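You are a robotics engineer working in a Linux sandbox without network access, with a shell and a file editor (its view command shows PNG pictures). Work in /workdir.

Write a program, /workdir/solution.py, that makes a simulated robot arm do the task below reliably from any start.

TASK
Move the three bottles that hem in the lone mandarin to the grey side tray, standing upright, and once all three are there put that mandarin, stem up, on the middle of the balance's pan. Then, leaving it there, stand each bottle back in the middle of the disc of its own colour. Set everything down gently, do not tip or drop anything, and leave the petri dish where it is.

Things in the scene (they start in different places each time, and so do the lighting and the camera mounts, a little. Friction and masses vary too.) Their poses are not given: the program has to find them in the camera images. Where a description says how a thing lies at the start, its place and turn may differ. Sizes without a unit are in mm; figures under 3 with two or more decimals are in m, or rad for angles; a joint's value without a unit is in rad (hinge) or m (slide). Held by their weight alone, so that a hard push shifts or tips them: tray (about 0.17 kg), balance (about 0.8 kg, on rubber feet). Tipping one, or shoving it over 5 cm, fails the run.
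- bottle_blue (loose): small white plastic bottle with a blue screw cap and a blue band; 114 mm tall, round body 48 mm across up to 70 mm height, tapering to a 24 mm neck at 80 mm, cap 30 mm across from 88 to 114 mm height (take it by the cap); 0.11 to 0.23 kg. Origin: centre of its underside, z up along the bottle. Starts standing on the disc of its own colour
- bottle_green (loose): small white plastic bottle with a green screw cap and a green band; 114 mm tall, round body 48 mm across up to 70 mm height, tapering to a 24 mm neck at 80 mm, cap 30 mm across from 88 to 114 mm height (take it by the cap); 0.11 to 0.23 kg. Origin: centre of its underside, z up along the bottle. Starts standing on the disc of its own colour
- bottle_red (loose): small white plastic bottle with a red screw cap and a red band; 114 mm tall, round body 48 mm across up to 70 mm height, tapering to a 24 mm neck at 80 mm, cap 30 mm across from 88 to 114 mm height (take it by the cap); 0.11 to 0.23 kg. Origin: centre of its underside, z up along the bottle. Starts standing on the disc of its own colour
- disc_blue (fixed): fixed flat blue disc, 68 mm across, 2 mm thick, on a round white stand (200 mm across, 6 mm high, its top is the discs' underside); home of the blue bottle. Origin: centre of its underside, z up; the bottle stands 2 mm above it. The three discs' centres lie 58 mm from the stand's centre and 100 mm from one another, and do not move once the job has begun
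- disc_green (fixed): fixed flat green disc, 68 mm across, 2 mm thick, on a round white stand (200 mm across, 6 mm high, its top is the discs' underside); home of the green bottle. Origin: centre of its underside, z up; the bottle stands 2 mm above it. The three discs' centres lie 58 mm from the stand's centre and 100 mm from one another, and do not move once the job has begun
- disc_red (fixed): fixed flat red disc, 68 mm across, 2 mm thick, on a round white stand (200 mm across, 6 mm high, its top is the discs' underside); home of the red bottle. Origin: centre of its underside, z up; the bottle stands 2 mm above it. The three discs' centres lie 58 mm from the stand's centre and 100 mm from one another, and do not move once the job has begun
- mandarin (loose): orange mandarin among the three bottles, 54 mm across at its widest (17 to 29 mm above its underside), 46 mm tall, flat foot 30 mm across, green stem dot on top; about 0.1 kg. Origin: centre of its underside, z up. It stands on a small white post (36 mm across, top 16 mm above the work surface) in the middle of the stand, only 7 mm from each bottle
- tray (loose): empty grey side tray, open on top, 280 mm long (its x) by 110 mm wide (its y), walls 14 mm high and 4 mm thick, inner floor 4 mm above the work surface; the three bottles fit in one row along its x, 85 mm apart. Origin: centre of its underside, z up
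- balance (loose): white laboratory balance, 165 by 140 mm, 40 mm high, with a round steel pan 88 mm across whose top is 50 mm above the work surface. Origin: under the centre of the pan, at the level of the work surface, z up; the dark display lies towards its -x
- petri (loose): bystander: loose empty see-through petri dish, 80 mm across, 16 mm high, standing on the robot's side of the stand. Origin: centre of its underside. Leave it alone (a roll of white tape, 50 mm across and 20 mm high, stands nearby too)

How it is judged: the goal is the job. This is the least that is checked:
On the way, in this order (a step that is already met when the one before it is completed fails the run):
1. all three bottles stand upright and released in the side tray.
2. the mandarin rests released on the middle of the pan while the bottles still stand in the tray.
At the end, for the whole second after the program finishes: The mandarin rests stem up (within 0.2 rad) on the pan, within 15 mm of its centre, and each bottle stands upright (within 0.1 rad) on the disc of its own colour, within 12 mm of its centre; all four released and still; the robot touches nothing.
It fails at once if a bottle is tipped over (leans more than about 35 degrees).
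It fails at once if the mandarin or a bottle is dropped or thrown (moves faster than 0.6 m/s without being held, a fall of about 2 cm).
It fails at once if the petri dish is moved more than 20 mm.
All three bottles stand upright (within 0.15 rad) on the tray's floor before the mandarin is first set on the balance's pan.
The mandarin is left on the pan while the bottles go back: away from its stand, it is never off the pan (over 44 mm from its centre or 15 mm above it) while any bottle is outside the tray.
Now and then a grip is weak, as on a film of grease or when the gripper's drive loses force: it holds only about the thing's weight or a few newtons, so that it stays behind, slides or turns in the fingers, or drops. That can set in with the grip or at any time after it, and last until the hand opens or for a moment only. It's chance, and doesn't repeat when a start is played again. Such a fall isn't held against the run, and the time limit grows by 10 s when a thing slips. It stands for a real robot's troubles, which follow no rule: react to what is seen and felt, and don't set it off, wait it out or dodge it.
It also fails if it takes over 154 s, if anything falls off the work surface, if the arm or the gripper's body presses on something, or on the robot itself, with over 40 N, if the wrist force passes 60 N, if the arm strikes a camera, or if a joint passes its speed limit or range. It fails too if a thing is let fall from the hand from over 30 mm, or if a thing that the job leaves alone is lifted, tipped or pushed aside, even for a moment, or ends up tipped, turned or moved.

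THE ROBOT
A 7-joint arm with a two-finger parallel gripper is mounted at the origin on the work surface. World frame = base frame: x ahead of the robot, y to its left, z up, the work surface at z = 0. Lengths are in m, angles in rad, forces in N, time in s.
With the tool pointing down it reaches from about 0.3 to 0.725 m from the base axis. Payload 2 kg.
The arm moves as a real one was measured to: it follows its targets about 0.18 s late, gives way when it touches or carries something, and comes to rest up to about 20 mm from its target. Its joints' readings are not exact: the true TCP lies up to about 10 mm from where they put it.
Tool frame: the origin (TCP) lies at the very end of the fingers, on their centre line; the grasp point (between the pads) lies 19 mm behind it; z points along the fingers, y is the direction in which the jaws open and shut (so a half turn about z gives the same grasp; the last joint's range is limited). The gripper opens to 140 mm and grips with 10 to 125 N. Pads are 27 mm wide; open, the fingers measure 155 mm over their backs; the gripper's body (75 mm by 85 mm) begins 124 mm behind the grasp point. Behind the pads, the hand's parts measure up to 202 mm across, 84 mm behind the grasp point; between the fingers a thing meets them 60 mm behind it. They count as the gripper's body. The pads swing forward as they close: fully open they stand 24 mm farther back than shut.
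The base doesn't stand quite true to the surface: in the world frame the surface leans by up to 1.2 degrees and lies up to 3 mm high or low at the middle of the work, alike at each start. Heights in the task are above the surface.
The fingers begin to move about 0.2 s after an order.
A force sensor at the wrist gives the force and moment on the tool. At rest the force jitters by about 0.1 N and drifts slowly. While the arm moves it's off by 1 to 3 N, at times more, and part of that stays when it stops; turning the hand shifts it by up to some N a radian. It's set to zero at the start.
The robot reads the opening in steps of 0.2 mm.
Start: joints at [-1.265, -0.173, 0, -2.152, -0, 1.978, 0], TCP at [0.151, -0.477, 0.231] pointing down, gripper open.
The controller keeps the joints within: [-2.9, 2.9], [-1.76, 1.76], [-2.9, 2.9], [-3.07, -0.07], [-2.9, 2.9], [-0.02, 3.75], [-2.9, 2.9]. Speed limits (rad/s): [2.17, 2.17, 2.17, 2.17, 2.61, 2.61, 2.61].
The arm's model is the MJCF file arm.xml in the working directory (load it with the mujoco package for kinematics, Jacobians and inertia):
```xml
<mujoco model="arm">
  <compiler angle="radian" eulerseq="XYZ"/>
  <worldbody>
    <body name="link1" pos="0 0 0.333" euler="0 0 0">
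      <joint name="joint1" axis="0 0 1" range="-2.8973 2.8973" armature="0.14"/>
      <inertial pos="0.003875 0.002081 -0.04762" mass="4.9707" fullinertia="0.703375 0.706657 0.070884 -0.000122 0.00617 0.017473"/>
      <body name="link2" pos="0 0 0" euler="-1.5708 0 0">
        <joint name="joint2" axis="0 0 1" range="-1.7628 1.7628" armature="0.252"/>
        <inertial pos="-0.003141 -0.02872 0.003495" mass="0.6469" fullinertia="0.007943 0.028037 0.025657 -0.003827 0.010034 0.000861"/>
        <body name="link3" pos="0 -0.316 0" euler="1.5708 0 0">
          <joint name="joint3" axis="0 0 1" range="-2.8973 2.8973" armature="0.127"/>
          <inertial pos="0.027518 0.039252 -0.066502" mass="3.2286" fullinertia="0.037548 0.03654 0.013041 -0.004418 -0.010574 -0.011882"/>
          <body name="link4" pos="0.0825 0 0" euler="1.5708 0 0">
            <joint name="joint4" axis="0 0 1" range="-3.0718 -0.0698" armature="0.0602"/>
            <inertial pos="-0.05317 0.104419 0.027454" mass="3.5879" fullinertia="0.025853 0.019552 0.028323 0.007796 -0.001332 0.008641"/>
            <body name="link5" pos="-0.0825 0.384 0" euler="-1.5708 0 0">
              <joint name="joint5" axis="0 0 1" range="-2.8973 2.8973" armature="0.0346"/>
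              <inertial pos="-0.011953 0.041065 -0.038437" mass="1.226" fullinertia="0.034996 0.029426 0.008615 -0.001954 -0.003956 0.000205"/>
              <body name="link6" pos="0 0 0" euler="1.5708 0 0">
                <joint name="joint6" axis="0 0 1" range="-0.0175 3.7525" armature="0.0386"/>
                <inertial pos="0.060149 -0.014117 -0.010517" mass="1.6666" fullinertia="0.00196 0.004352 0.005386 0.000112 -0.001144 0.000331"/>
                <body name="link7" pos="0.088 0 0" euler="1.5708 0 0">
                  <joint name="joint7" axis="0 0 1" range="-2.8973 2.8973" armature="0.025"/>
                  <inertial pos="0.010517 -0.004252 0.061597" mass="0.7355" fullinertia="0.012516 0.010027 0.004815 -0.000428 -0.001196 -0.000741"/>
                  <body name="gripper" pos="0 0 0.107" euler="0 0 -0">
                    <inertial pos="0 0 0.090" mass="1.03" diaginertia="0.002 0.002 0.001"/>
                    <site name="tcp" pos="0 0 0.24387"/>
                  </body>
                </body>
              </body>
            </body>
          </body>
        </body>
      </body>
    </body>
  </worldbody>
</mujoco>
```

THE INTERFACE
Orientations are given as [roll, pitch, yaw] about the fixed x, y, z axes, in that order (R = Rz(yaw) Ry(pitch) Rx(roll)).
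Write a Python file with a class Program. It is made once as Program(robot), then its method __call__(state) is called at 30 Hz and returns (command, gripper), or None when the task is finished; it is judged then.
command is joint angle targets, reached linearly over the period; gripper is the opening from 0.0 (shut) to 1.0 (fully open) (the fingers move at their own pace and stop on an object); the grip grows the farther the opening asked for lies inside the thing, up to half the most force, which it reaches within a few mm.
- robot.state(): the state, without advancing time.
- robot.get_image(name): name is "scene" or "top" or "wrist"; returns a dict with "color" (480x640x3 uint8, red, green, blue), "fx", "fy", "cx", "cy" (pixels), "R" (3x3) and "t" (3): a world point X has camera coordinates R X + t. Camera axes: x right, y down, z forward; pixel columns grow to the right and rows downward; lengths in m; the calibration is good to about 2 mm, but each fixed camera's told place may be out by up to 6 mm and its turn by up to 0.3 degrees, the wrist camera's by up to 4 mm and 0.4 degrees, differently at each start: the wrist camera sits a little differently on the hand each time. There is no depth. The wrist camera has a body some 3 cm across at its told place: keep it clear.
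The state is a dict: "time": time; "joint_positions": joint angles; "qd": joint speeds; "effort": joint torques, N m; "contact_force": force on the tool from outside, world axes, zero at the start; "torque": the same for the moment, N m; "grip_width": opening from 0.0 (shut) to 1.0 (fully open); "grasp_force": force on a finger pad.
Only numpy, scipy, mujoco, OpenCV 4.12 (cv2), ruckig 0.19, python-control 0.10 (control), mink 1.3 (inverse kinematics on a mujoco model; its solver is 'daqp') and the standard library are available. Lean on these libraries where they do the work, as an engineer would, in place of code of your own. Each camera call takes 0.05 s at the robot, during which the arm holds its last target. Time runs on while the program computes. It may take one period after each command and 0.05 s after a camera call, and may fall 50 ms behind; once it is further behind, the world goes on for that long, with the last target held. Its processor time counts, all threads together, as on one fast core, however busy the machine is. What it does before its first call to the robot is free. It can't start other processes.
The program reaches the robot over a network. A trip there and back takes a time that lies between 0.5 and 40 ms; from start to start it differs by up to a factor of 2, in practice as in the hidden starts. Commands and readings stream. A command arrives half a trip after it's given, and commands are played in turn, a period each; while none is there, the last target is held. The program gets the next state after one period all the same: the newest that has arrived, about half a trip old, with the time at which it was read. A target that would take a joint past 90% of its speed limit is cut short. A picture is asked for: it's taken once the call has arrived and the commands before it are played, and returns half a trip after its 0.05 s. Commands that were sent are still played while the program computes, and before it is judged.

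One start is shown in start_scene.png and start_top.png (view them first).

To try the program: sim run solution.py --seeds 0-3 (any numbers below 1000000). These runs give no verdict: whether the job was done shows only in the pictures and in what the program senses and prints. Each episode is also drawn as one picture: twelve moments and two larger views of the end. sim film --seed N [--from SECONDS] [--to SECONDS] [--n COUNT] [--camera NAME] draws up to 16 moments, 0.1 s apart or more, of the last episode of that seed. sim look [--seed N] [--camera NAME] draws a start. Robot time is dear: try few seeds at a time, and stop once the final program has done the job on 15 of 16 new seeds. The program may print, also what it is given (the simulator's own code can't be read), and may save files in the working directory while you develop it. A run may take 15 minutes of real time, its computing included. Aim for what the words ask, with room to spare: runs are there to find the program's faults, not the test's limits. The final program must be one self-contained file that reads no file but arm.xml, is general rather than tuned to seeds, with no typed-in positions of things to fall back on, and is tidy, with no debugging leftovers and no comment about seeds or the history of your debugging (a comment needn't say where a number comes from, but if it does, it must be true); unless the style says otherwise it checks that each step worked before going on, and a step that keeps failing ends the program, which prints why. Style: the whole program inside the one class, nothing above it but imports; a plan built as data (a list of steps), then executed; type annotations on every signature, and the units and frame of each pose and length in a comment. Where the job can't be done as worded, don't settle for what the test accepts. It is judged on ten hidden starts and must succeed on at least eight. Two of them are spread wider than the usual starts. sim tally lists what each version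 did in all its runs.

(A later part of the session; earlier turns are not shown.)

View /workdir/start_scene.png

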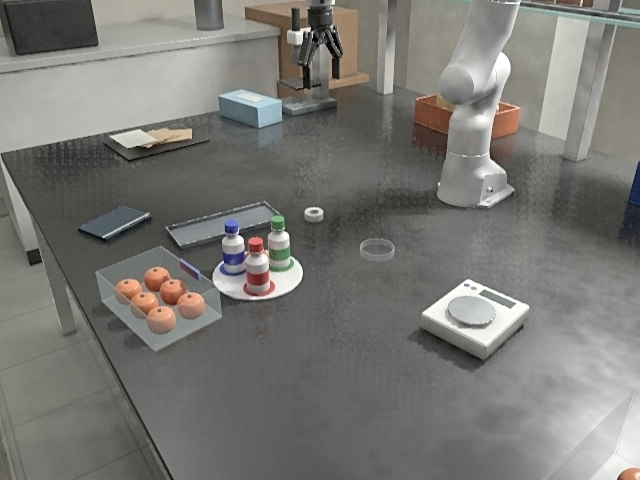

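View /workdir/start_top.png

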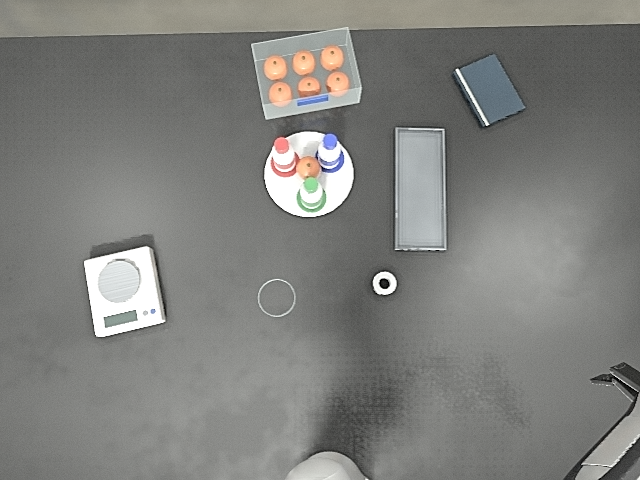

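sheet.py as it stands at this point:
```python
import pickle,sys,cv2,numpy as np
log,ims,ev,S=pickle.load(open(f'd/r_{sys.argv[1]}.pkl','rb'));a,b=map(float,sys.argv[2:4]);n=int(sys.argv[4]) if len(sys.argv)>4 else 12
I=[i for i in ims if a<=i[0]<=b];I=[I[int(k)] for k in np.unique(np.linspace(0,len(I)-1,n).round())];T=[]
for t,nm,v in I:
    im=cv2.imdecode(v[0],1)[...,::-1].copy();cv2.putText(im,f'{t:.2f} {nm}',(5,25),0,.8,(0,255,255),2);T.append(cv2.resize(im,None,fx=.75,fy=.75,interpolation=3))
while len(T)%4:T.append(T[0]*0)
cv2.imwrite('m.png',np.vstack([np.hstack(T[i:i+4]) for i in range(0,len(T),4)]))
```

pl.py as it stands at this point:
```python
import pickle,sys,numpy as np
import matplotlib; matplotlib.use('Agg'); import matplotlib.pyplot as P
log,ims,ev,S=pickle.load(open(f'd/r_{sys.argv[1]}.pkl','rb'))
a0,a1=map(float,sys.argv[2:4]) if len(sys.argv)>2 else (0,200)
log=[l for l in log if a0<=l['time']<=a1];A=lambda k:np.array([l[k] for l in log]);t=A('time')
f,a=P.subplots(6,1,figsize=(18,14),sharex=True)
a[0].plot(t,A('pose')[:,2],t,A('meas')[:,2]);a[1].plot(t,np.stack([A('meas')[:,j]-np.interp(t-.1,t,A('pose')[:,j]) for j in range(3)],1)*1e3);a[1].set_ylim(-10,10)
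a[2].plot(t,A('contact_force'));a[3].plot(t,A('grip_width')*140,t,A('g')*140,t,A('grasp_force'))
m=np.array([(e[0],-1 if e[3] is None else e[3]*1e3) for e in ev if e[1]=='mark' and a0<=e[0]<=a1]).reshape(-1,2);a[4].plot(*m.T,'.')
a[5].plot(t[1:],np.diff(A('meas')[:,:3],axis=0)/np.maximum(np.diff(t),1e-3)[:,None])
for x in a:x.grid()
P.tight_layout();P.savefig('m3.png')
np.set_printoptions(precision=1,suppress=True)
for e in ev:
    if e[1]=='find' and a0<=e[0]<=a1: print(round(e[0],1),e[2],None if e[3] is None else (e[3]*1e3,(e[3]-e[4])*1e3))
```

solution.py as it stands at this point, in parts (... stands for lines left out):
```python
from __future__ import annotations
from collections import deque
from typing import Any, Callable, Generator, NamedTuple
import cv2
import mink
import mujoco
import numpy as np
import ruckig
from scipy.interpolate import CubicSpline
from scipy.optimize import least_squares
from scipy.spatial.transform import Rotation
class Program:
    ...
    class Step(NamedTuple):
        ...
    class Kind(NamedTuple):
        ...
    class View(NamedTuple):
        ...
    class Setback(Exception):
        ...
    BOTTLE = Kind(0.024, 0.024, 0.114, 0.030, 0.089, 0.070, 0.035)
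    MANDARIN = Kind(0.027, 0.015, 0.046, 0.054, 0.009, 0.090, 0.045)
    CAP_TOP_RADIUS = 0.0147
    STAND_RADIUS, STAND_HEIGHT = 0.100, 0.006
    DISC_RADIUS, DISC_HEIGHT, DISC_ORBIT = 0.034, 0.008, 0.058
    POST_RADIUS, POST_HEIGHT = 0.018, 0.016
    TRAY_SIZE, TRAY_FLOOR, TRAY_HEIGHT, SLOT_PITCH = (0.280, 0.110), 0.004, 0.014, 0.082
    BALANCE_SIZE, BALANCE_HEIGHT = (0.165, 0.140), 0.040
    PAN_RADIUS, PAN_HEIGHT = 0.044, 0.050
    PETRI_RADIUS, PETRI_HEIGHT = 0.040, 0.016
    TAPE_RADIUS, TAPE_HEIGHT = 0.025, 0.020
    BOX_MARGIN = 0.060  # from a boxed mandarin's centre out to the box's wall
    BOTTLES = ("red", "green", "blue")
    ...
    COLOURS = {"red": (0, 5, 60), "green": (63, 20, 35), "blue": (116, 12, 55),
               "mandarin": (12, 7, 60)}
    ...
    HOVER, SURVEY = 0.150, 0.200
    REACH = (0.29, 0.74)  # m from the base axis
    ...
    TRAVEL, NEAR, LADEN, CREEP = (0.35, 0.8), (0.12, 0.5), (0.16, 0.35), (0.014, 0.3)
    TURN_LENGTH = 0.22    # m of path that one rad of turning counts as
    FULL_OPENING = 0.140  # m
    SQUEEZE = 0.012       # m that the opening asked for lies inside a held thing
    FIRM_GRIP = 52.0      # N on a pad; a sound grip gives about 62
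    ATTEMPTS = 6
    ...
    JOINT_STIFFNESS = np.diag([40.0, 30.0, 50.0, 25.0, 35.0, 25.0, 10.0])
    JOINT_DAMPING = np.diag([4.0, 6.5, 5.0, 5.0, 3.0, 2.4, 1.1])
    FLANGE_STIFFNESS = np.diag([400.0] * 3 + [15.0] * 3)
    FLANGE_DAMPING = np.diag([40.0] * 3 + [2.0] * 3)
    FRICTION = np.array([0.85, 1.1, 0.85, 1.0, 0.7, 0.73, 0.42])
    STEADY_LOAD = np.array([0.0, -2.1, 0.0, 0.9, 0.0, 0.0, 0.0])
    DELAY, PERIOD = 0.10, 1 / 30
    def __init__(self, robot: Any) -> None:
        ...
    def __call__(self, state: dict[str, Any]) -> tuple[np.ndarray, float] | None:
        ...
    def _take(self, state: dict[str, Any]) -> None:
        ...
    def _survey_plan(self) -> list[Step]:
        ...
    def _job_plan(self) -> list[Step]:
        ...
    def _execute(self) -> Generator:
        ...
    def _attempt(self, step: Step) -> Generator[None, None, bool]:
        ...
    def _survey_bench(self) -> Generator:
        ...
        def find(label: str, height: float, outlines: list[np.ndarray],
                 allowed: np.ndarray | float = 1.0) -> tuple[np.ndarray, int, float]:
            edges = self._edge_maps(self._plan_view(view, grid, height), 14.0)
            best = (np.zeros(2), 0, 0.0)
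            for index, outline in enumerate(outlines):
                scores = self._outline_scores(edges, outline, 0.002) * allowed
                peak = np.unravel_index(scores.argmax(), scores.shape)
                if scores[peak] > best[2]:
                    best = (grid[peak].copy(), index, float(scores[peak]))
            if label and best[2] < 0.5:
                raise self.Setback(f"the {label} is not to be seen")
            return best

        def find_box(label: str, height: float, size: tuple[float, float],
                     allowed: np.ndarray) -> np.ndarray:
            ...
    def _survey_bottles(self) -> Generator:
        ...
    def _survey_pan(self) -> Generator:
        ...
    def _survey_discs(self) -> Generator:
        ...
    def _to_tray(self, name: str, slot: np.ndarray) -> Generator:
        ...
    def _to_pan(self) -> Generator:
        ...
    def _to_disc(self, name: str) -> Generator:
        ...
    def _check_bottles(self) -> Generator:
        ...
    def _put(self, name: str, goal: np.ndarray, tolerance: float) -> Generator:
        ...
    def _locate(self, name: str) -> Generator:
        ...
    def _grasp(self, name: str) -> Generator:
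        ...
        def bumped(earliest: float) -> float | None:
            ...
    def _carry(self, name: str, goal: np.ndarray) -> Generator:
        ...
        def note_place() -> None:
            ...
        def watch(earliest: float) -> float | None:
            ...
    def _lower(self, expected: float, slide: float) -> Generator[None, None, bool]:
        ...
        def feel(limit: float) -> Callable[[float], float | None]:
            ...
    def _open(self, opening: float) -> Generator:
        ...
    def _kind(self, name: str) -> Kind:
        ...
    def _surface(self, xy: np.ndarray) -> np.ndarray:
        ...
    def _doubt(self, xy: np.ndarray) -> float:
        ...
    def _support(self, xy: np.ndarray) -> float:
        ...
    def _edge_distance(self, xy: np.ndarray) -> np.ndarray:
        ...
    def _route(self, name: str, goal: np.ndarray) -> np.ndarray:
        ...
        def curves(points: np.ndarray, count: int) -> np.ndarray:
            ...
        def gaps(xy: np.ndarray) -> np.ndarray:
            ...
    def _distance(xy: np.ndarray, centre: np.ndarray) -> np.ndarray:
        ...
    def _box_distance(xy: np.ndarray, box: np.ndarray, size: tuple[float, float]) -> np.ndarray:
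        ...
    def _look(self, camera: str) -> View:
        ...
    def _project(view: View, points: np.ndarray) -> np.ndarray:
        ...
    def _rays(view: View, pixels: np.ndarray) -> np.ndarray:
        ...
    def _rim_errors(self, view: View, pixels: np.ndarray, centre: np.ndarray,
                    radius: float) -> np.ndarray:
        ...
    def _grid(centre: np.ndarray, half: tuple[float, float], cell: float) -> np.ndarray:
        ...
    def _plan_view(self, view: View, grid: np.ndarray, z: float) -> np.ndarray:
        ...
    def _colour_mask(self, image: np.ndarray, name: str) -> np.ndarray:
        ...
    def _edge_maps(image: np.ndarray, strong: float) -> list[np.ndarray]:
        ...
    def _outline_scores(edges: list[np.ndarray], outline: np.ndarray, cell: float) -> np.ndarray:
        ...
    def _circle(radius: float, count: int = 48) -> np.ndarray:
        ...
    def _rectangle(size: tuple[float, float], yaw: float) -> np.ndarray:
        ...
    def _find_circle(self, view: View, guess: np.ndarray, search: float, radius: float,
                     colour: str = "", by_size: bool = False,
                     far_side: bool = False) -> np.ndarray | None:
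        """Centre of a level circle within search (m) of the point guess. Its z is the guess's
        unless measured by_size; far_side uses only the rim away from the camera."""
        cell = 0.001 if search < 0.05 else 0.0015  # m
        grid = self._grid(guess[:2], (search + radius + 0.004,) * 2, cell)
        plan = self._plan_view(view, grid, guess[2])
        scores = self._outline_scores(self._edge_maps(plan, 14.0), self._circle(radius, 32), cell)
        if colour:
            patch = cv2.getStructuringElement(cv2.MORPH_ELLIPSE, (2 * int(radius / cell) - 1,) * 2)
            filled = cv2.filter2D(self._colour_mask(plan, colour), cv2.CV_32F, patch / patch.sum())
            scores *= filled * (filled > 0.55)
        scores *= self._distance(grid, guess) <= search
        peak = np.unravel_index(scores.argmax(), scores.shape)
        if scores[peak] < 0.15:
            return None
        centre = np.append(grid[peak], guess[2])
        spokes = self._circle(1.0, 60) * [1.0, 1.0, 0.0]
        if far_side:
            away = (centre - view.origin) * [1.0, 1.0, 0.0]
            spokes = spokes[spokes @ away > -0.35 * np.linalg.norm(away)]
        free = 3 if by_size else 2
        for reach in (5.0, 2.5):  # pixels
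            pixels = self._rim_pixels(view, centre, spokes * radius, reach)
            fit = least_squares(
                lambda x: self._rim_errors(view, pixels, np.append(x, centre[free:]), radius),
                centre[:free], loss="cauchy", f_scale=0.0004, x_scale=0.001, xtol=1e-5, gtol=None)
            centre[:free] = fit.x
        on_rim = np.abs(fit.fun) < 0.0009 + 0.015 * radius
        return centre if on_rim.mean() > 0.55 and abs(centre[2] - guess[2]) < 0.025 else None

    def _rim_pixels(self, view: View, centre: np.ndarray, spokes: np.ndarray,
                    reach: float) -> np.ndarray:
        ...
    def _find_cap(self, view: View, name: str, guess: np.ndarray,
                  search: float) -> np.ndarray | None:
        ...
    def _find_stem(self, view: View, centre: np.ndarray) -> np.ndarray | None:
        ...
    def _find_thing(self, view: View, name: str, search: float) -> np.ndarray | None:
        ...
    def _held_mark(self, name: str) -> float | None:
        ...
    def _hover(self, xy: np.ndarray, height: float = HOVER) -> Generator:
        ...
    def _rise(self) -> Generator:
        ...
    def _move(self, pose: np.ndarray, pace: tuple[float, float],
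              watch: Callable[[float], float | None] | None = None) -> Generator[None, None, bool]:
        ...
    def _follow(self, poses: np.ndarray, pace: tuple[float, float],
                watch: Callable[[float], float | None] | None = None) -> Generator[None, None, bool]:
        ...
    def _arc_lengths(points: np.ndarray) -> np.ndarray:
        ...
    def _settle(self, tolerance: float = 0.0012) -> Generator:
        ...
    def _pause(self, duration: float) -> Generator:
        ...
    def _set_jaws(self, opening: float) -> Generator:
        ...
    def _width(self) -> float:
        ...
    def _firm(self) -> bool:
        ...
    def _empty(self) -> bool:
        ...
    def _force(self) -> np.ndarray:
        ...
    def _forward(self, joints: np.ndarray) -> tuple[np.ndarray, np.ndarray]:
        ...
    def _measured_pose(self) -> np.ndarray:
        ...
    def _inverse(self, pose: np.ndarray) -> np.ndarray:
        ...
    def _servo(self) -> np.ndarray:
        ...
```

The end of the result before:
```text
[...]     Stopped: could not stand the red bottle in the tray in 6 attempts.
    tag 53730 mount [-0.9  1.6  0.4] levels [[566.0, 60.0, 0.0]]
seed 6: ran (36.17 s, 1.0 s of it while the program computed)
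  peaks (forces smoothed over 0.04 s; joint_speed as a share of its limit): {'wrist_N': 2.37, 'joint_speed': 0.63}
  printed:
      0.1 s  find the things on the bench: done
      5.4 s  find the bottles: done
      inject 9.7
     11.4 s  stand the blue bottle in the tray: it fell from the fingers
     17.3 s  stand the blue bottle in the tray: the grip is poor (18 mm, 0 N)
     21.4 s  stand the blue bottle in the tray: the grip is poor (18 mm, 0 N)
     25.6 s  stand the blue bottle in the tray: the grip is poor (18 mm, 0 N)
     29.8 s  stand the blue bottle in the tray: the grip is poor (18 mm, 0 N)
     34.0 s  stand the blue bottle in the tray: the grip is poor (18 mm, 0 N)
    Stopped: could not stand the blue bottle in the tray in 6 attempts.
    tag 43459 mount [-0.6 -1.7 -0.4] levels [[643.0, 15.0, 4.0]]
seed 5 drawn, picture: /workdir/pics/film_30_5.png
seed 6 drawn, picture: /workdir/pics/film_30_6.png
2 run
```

```bash
cd /workdir; python sheet.py 53730 9.6 14 8; cp m.png m2.png; python sheet.py 43459 9.2 14 8; python -c "
import cv2,numpy as np
cv2.imwrite('m.png',np.vstack([cv2.imread('m2.png'),cv2.imread('m.png')]))"; python pl.py 53730 7 14; sim film --seed 5 --from 10.2 --to 11.7 --n 12
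```

View /workdir/m.png

View /workdir/m3.png

```text
12.5 red (array([614.7, 341.2,   4.1]), array([-17.8,  29.1,   0. ]))
13.4 red (array([608.1, 346.8,   4.1]), array([-6.6,  5.6,  0. ]))
picture: /workdir/pics/part_0_5.png
```

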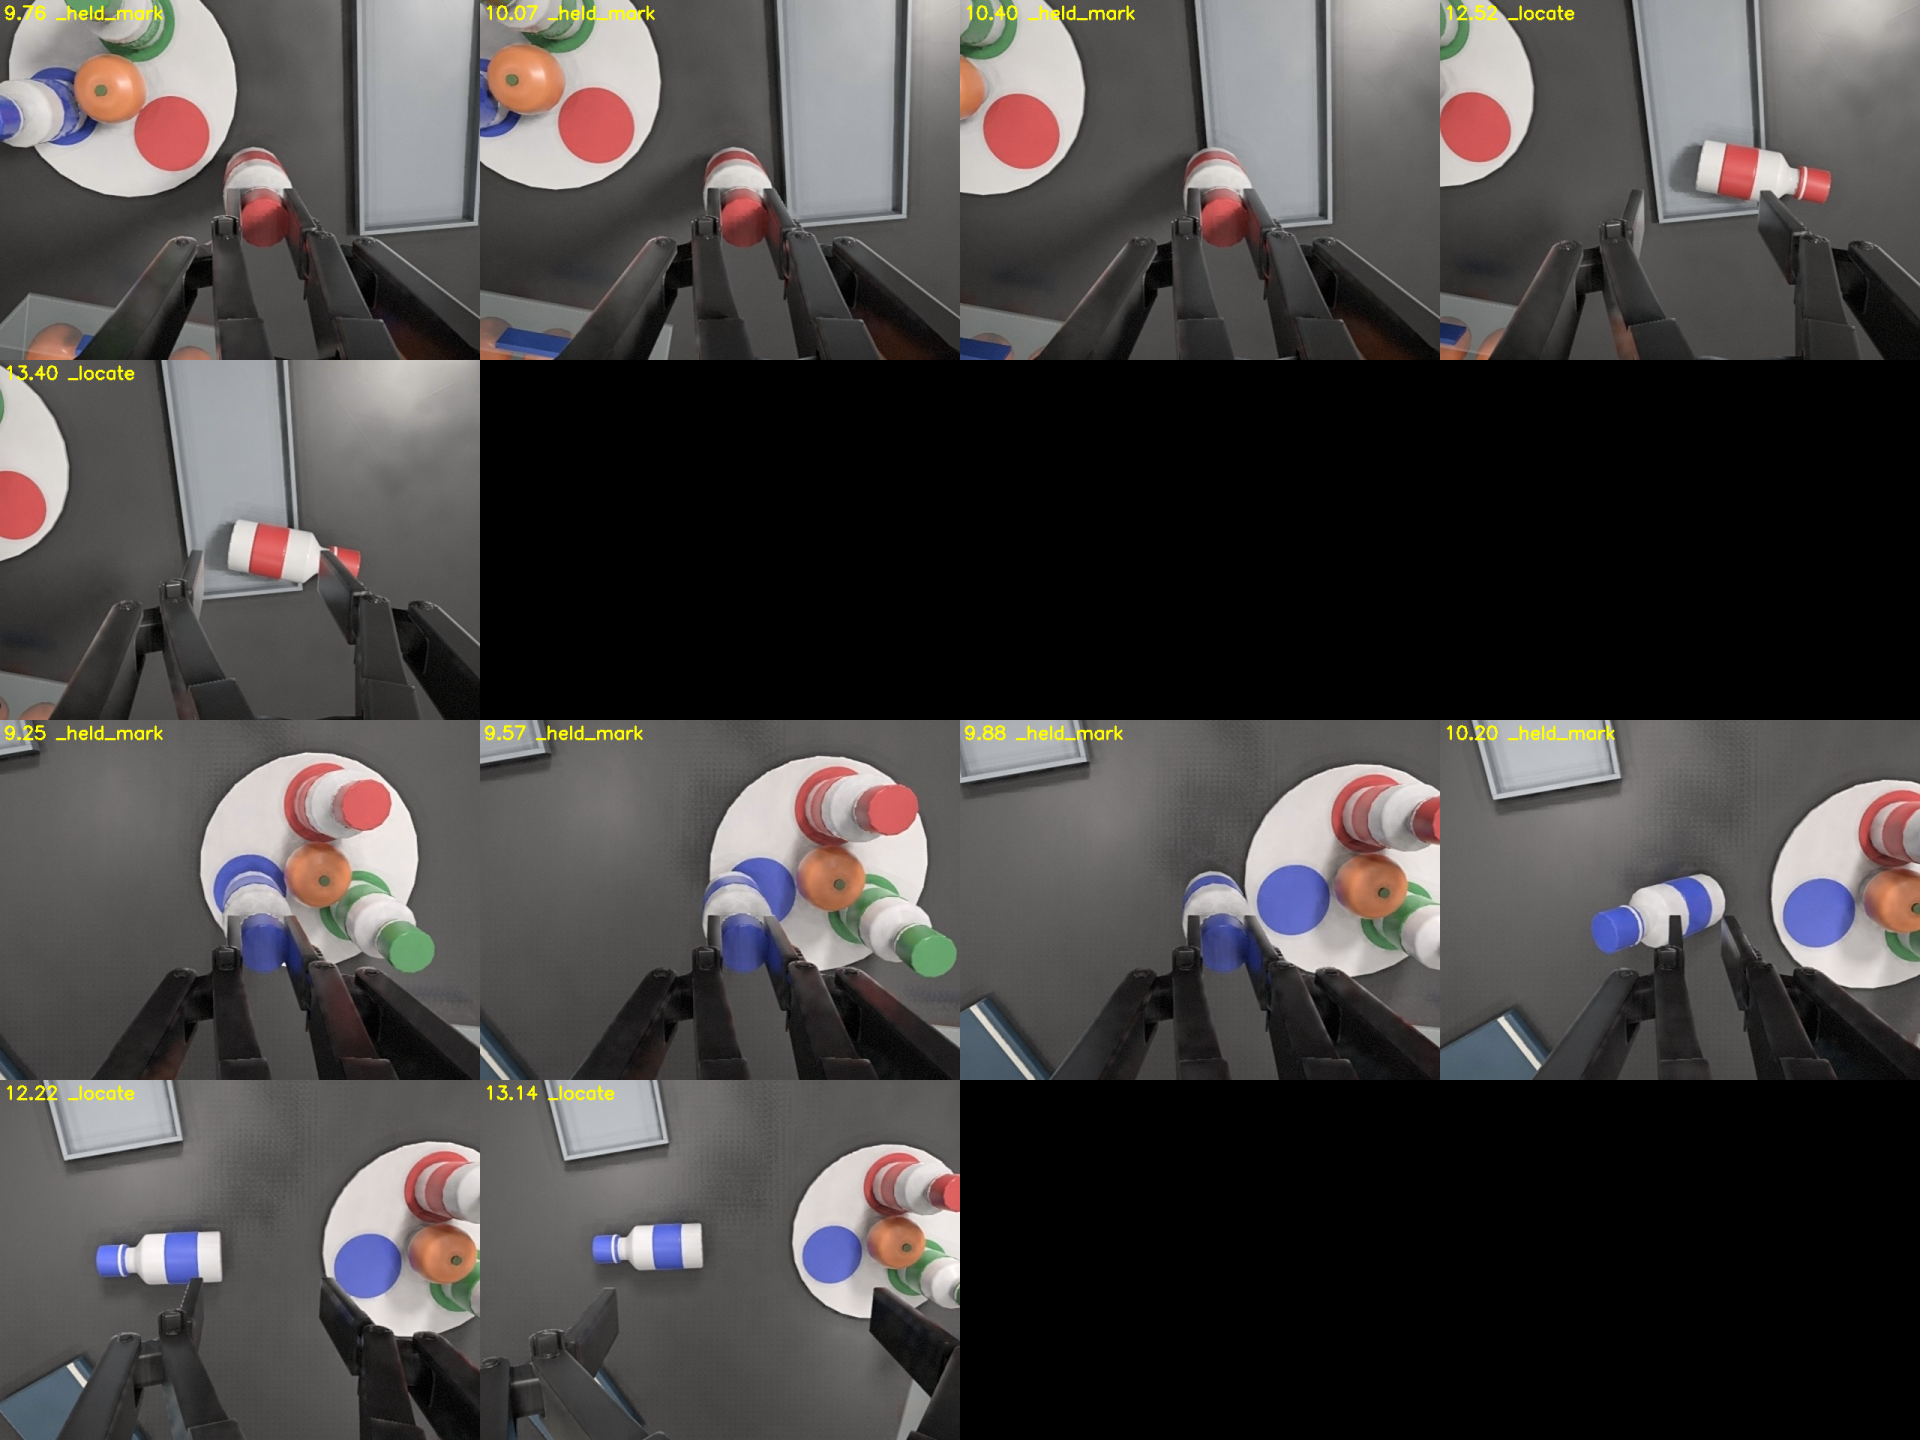

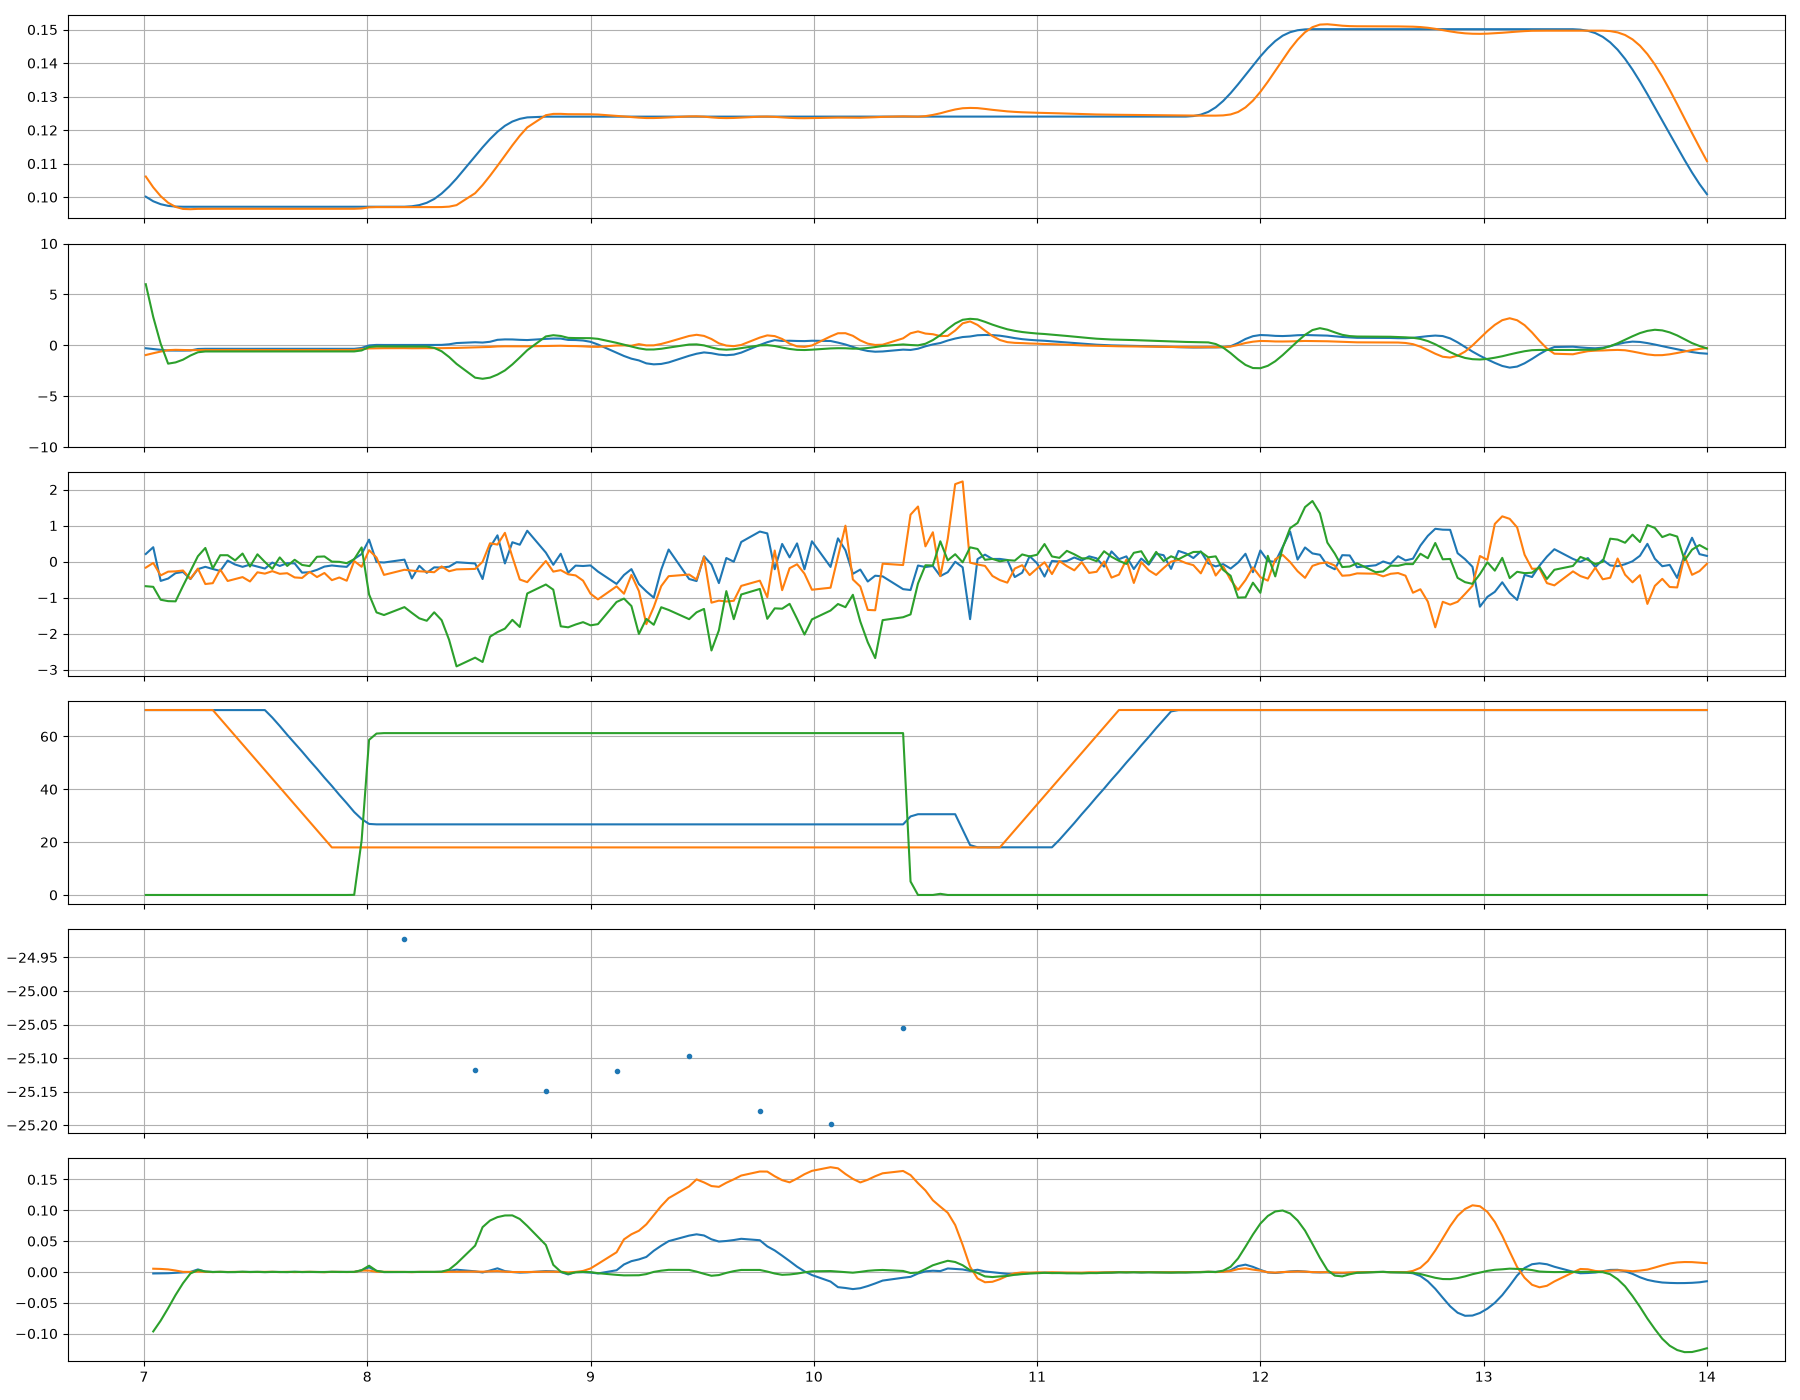

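```bash
cd /workdir; sim film --seed 6 --from 9.8 --to 10.3 --n 6 --camera scene; sim film --seed 6 --from 9.8 --to 10.3 --n 6 --camera wrist; python pl.py 43459 9.5 11; ls -t pics | head -3
```

```text
picture: /workdir/pics/part_1_6.png
picture: /workdir/pics/part_2_6.png
part_2_6.png
part_1_6.png
part_0_5.png
```

View /workdir/pics/part_1_6.png

View /workdir/pics/part_2_6.png

View /workdir/m3.png

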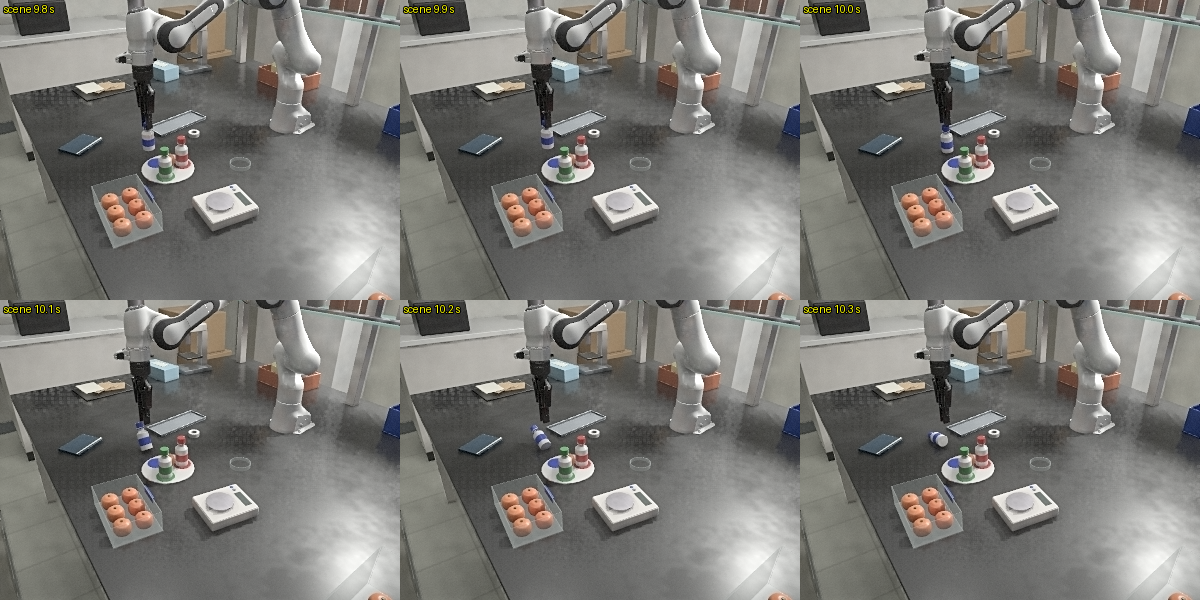

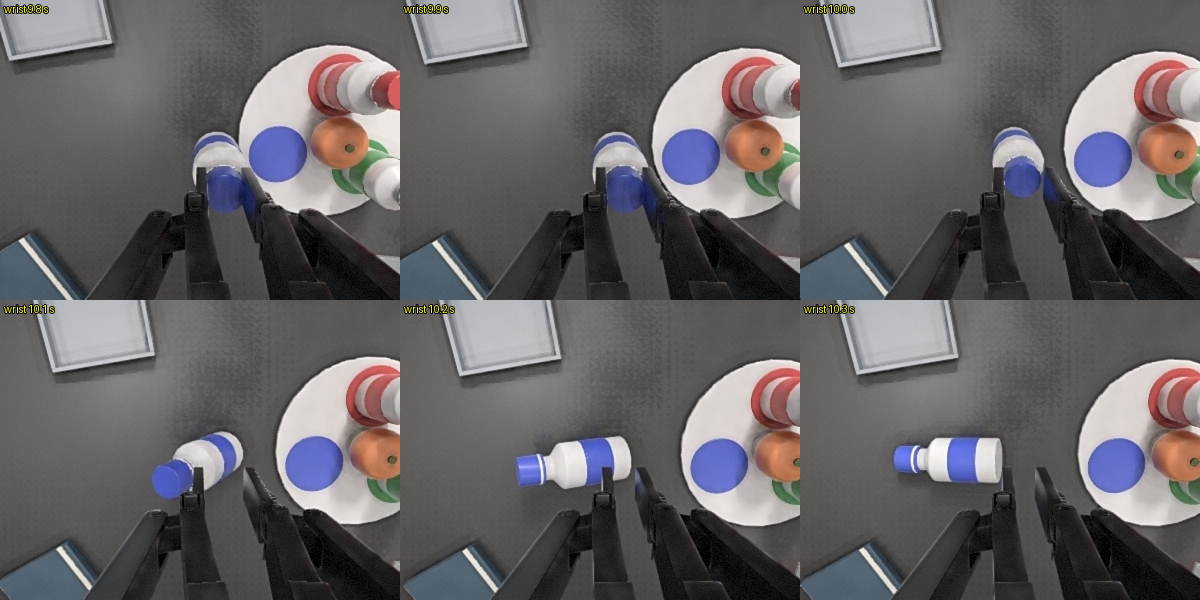

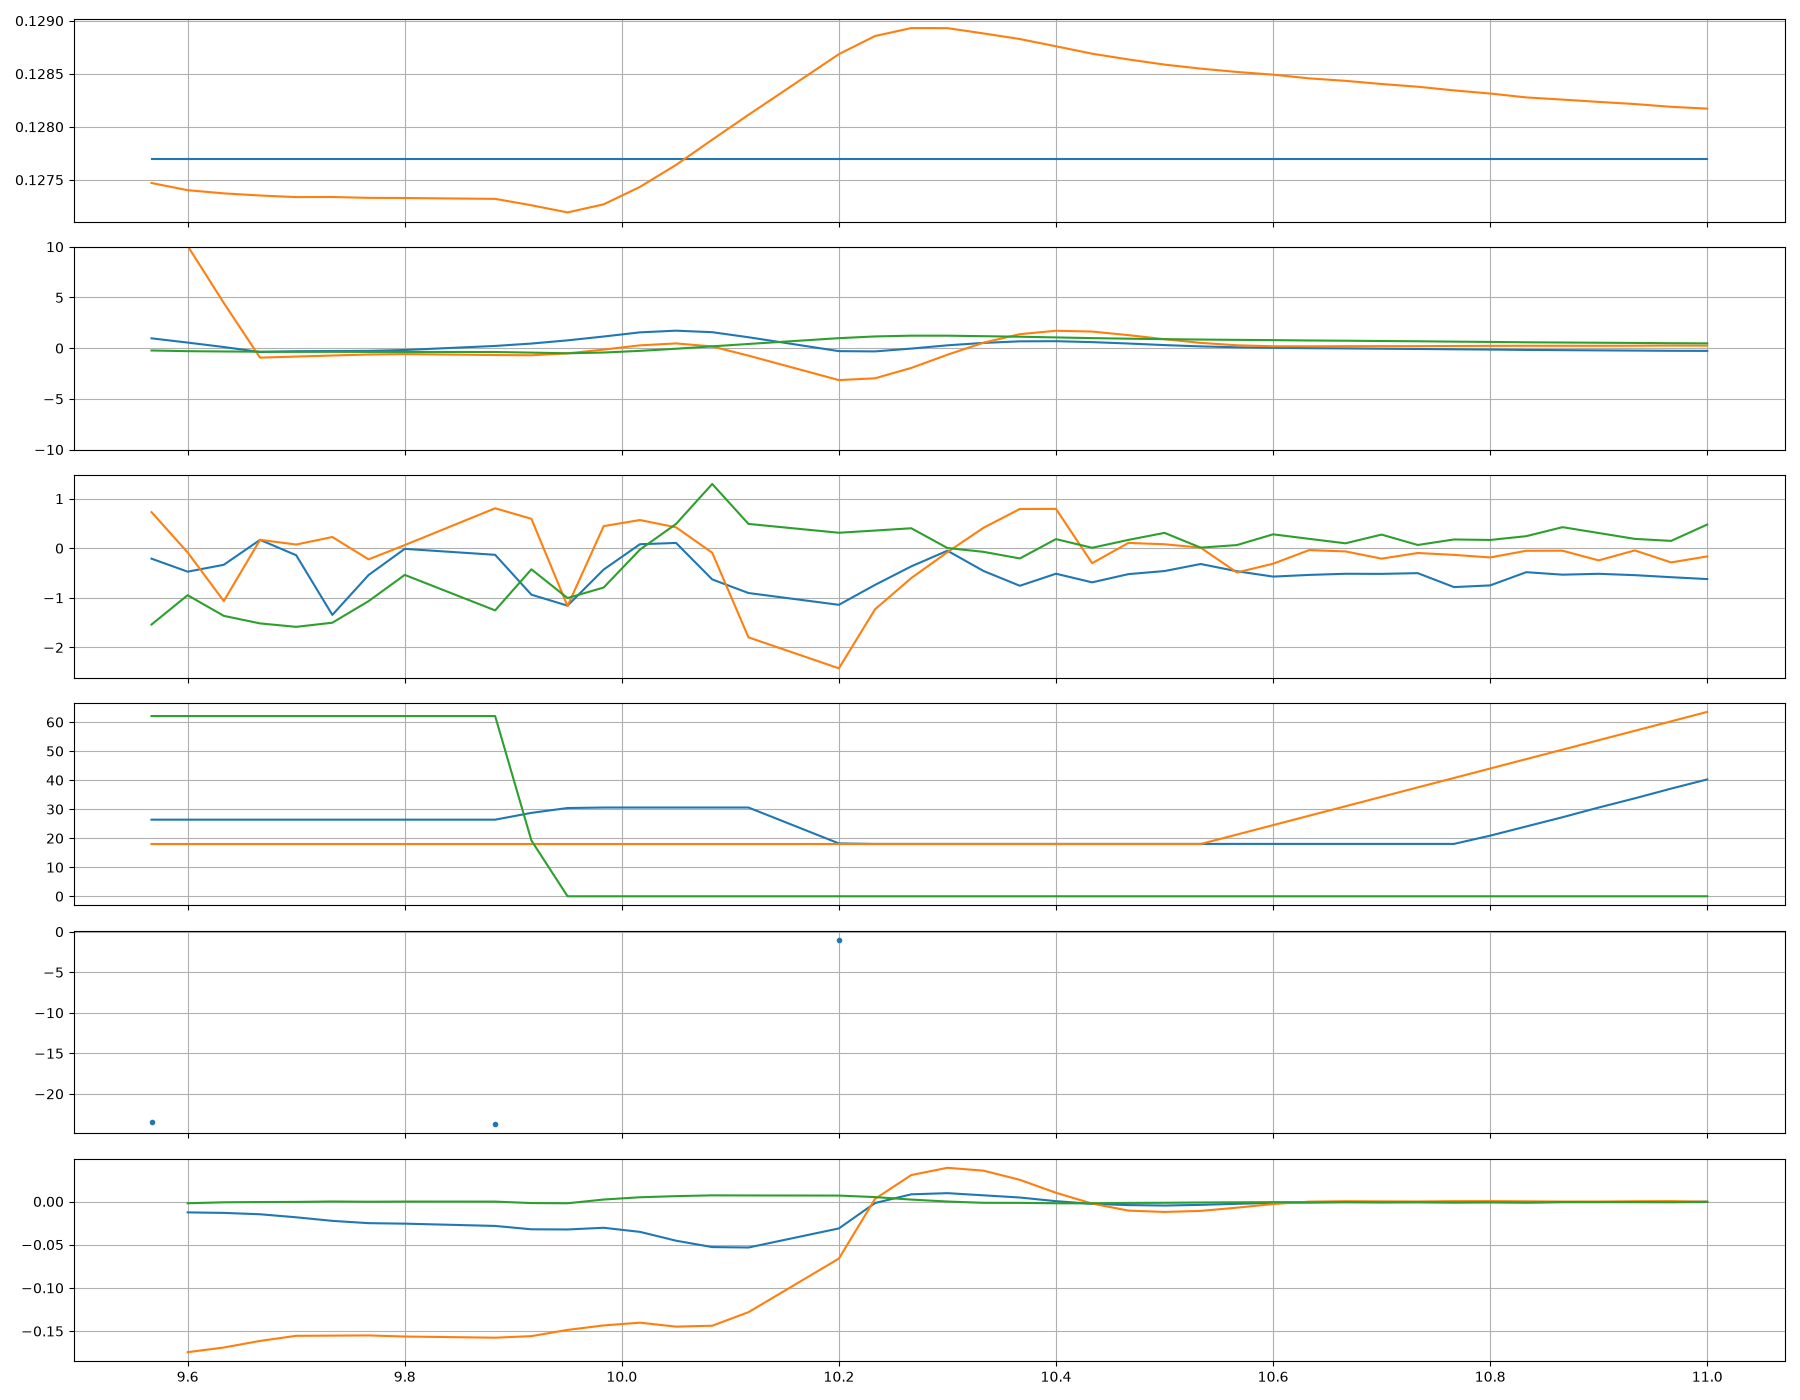

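```bash
cd /workdir; cat > stat.txt <<'E'
import pickle,glob,cv2,numpy as np,time,re,sys
src=open('solution.py').read().replace("        return centre if on_rim","        LOG.append((radius,round(on_rim.mean(),2),round(float(scores[peak]),2)))\n        return centre if on_rim").replace("            if label and best[2]","            LOG.append(round(best[2],2))\n            if label and best[2]")
LOG=[];exec(src)
class R:
    def get_image(s,c): return s.o[c]
    def state(s): return {'time':0}
if len(sys.argv)>1:
  for f in sorted(glob.glob('d/s_*')):
    r=R();r.o=pickle.load(open(f,'rb'));p=Program(r);LOG.clear();list(p._survey_bench());print(LOG)
for f in sorted(glob.glob('d/r_*')):
    try: log,ims,ev,S=pickle.load(open(f,'rb'))
    except Exception: continue
    if not S: continue
    p=Program(None);p.__dict__.update(S);o=[]
    for t,n,v in ims:
        v=Program.View(cv2.imdecode(v[0],1),*v[1:])
        for e in ev:
            if e[1]=='find' and e[0]==t:
                p.places[e[2]]=e[4];LOG.clear();r=p._find_thing(v,e[2],.04);o.append((e[2][0],float(LOG[-1][1]) if LOG else None)+(() if r is not None else ('X',)))
    print(f,*o)
E
python stat.txt 1
```

```text
[0.85, 0.84, 0.88, 0.62, 0.89, 0.77]
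[0.86, 0.87, 0.83, 0.67, 0.89, 0.73]
[0.88, 0.86, 0.83, 0.58, 0.89, 0.72]
[0.85, 0.86, 0.88, 0.62, 0.89, 0.69]
[0.87, 0.82, 0.84, 0.58, 0.88, 0.76]
[0.88, 0.85, 0.83, 0.71, 0.89, 0.76]
[0.87, 0.82, 0.87, 0.68, 0.89, 0.72]
[0.88, 0.85, 0.83, 0.61, 0.9, 0.72]
[0.86, 0.84, 0.86, 0.62, 0.88, 0.83]
[0.86, 0.81, 0.86, 0.62, 0.9, 0.77]
[0.86, 0.84, 0.85, 0.66, 0.89, 0.78]
[0.85, 0.84, 0.85, 0.61, 0.89, 0.71]
[0.85, 0.83, 0.83, 0.63, 0.9, 0.76]
[0.88, 0.81, 0.86, 0.5, 0.88, 0.74]
[0.84, 0.87, 0.86, 0.58, 0.88, 0.76]
[0.85, 0.86, 0.82, 0.64, 0.9, 0.73]
[0.85, 0.81, 0.84, 0.7, 0.88, 0.6]
[0.86, 0.83, 0.81, 0.71, 0.89, 0.68]
[0.86, 0.86, 0.85, 0.56, 0.89, 0.64]
[0.87, 0.86, 0.82, 0.61, 0.89, 0.75]
d/r_43459.pkl ('b', 1.0) ('b', None, 'X') ('b', None, 'X') ('b', 0.89) ('b', 0.86) ('b', 0.78) ('b', 0.92) ('b', 0.89)
d/r_53730.pkl ('r', 1.0) ('r', 0.81) ('r', 0.78) ('r', 0.81) ('r', 0.92) ('r', 0.78) ('r', 0.84)
d/r_69420.pkl ('g', 1.0) ('g', 0.95) ('b', 1.0) ('b', 1.0) ('r', 1.0) ('r', 1.0) ('m', 0.9) ('m', 1.0) ('r', 1.0) ('r', 1.0) ('b', 1.0) ('b', 1.0) ('g', 0.95) ('g', 1.0) ('r', 0.97) ('g', 0.97) ('b', 1.0)
d/r_88484.pkl ('b', 1.0) ('b', 0.97) ('r', 1.0) ('r', 1.0) ('g', 1.0) ('g', 1.0) ('m', 1.0) ('m', 0.93) ('m', 0.97) ('g', 0.97) ('g', 0.97) ('r', 0.97) ('r', 1.0) ('b', 1.0) ('b', 1.0) ('r', 1.0) ('g', 0.97) ('b', 1.0)
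d/r_99084.pkl ('g', 1.0) ('g', 1.0) ('r', 1.0) ('r', 1.0) ('b', 1.0) ('b', 0.95) ('m', 0.77) ('m', 0.95) ('b', 1.0) ('b', 1.0) ('r', 1.0) ('r', 1.0) ('g', 1.0) ('g', 1.0) ('r', 1.0) ('g', 0.97) ('b', 0.95)
```

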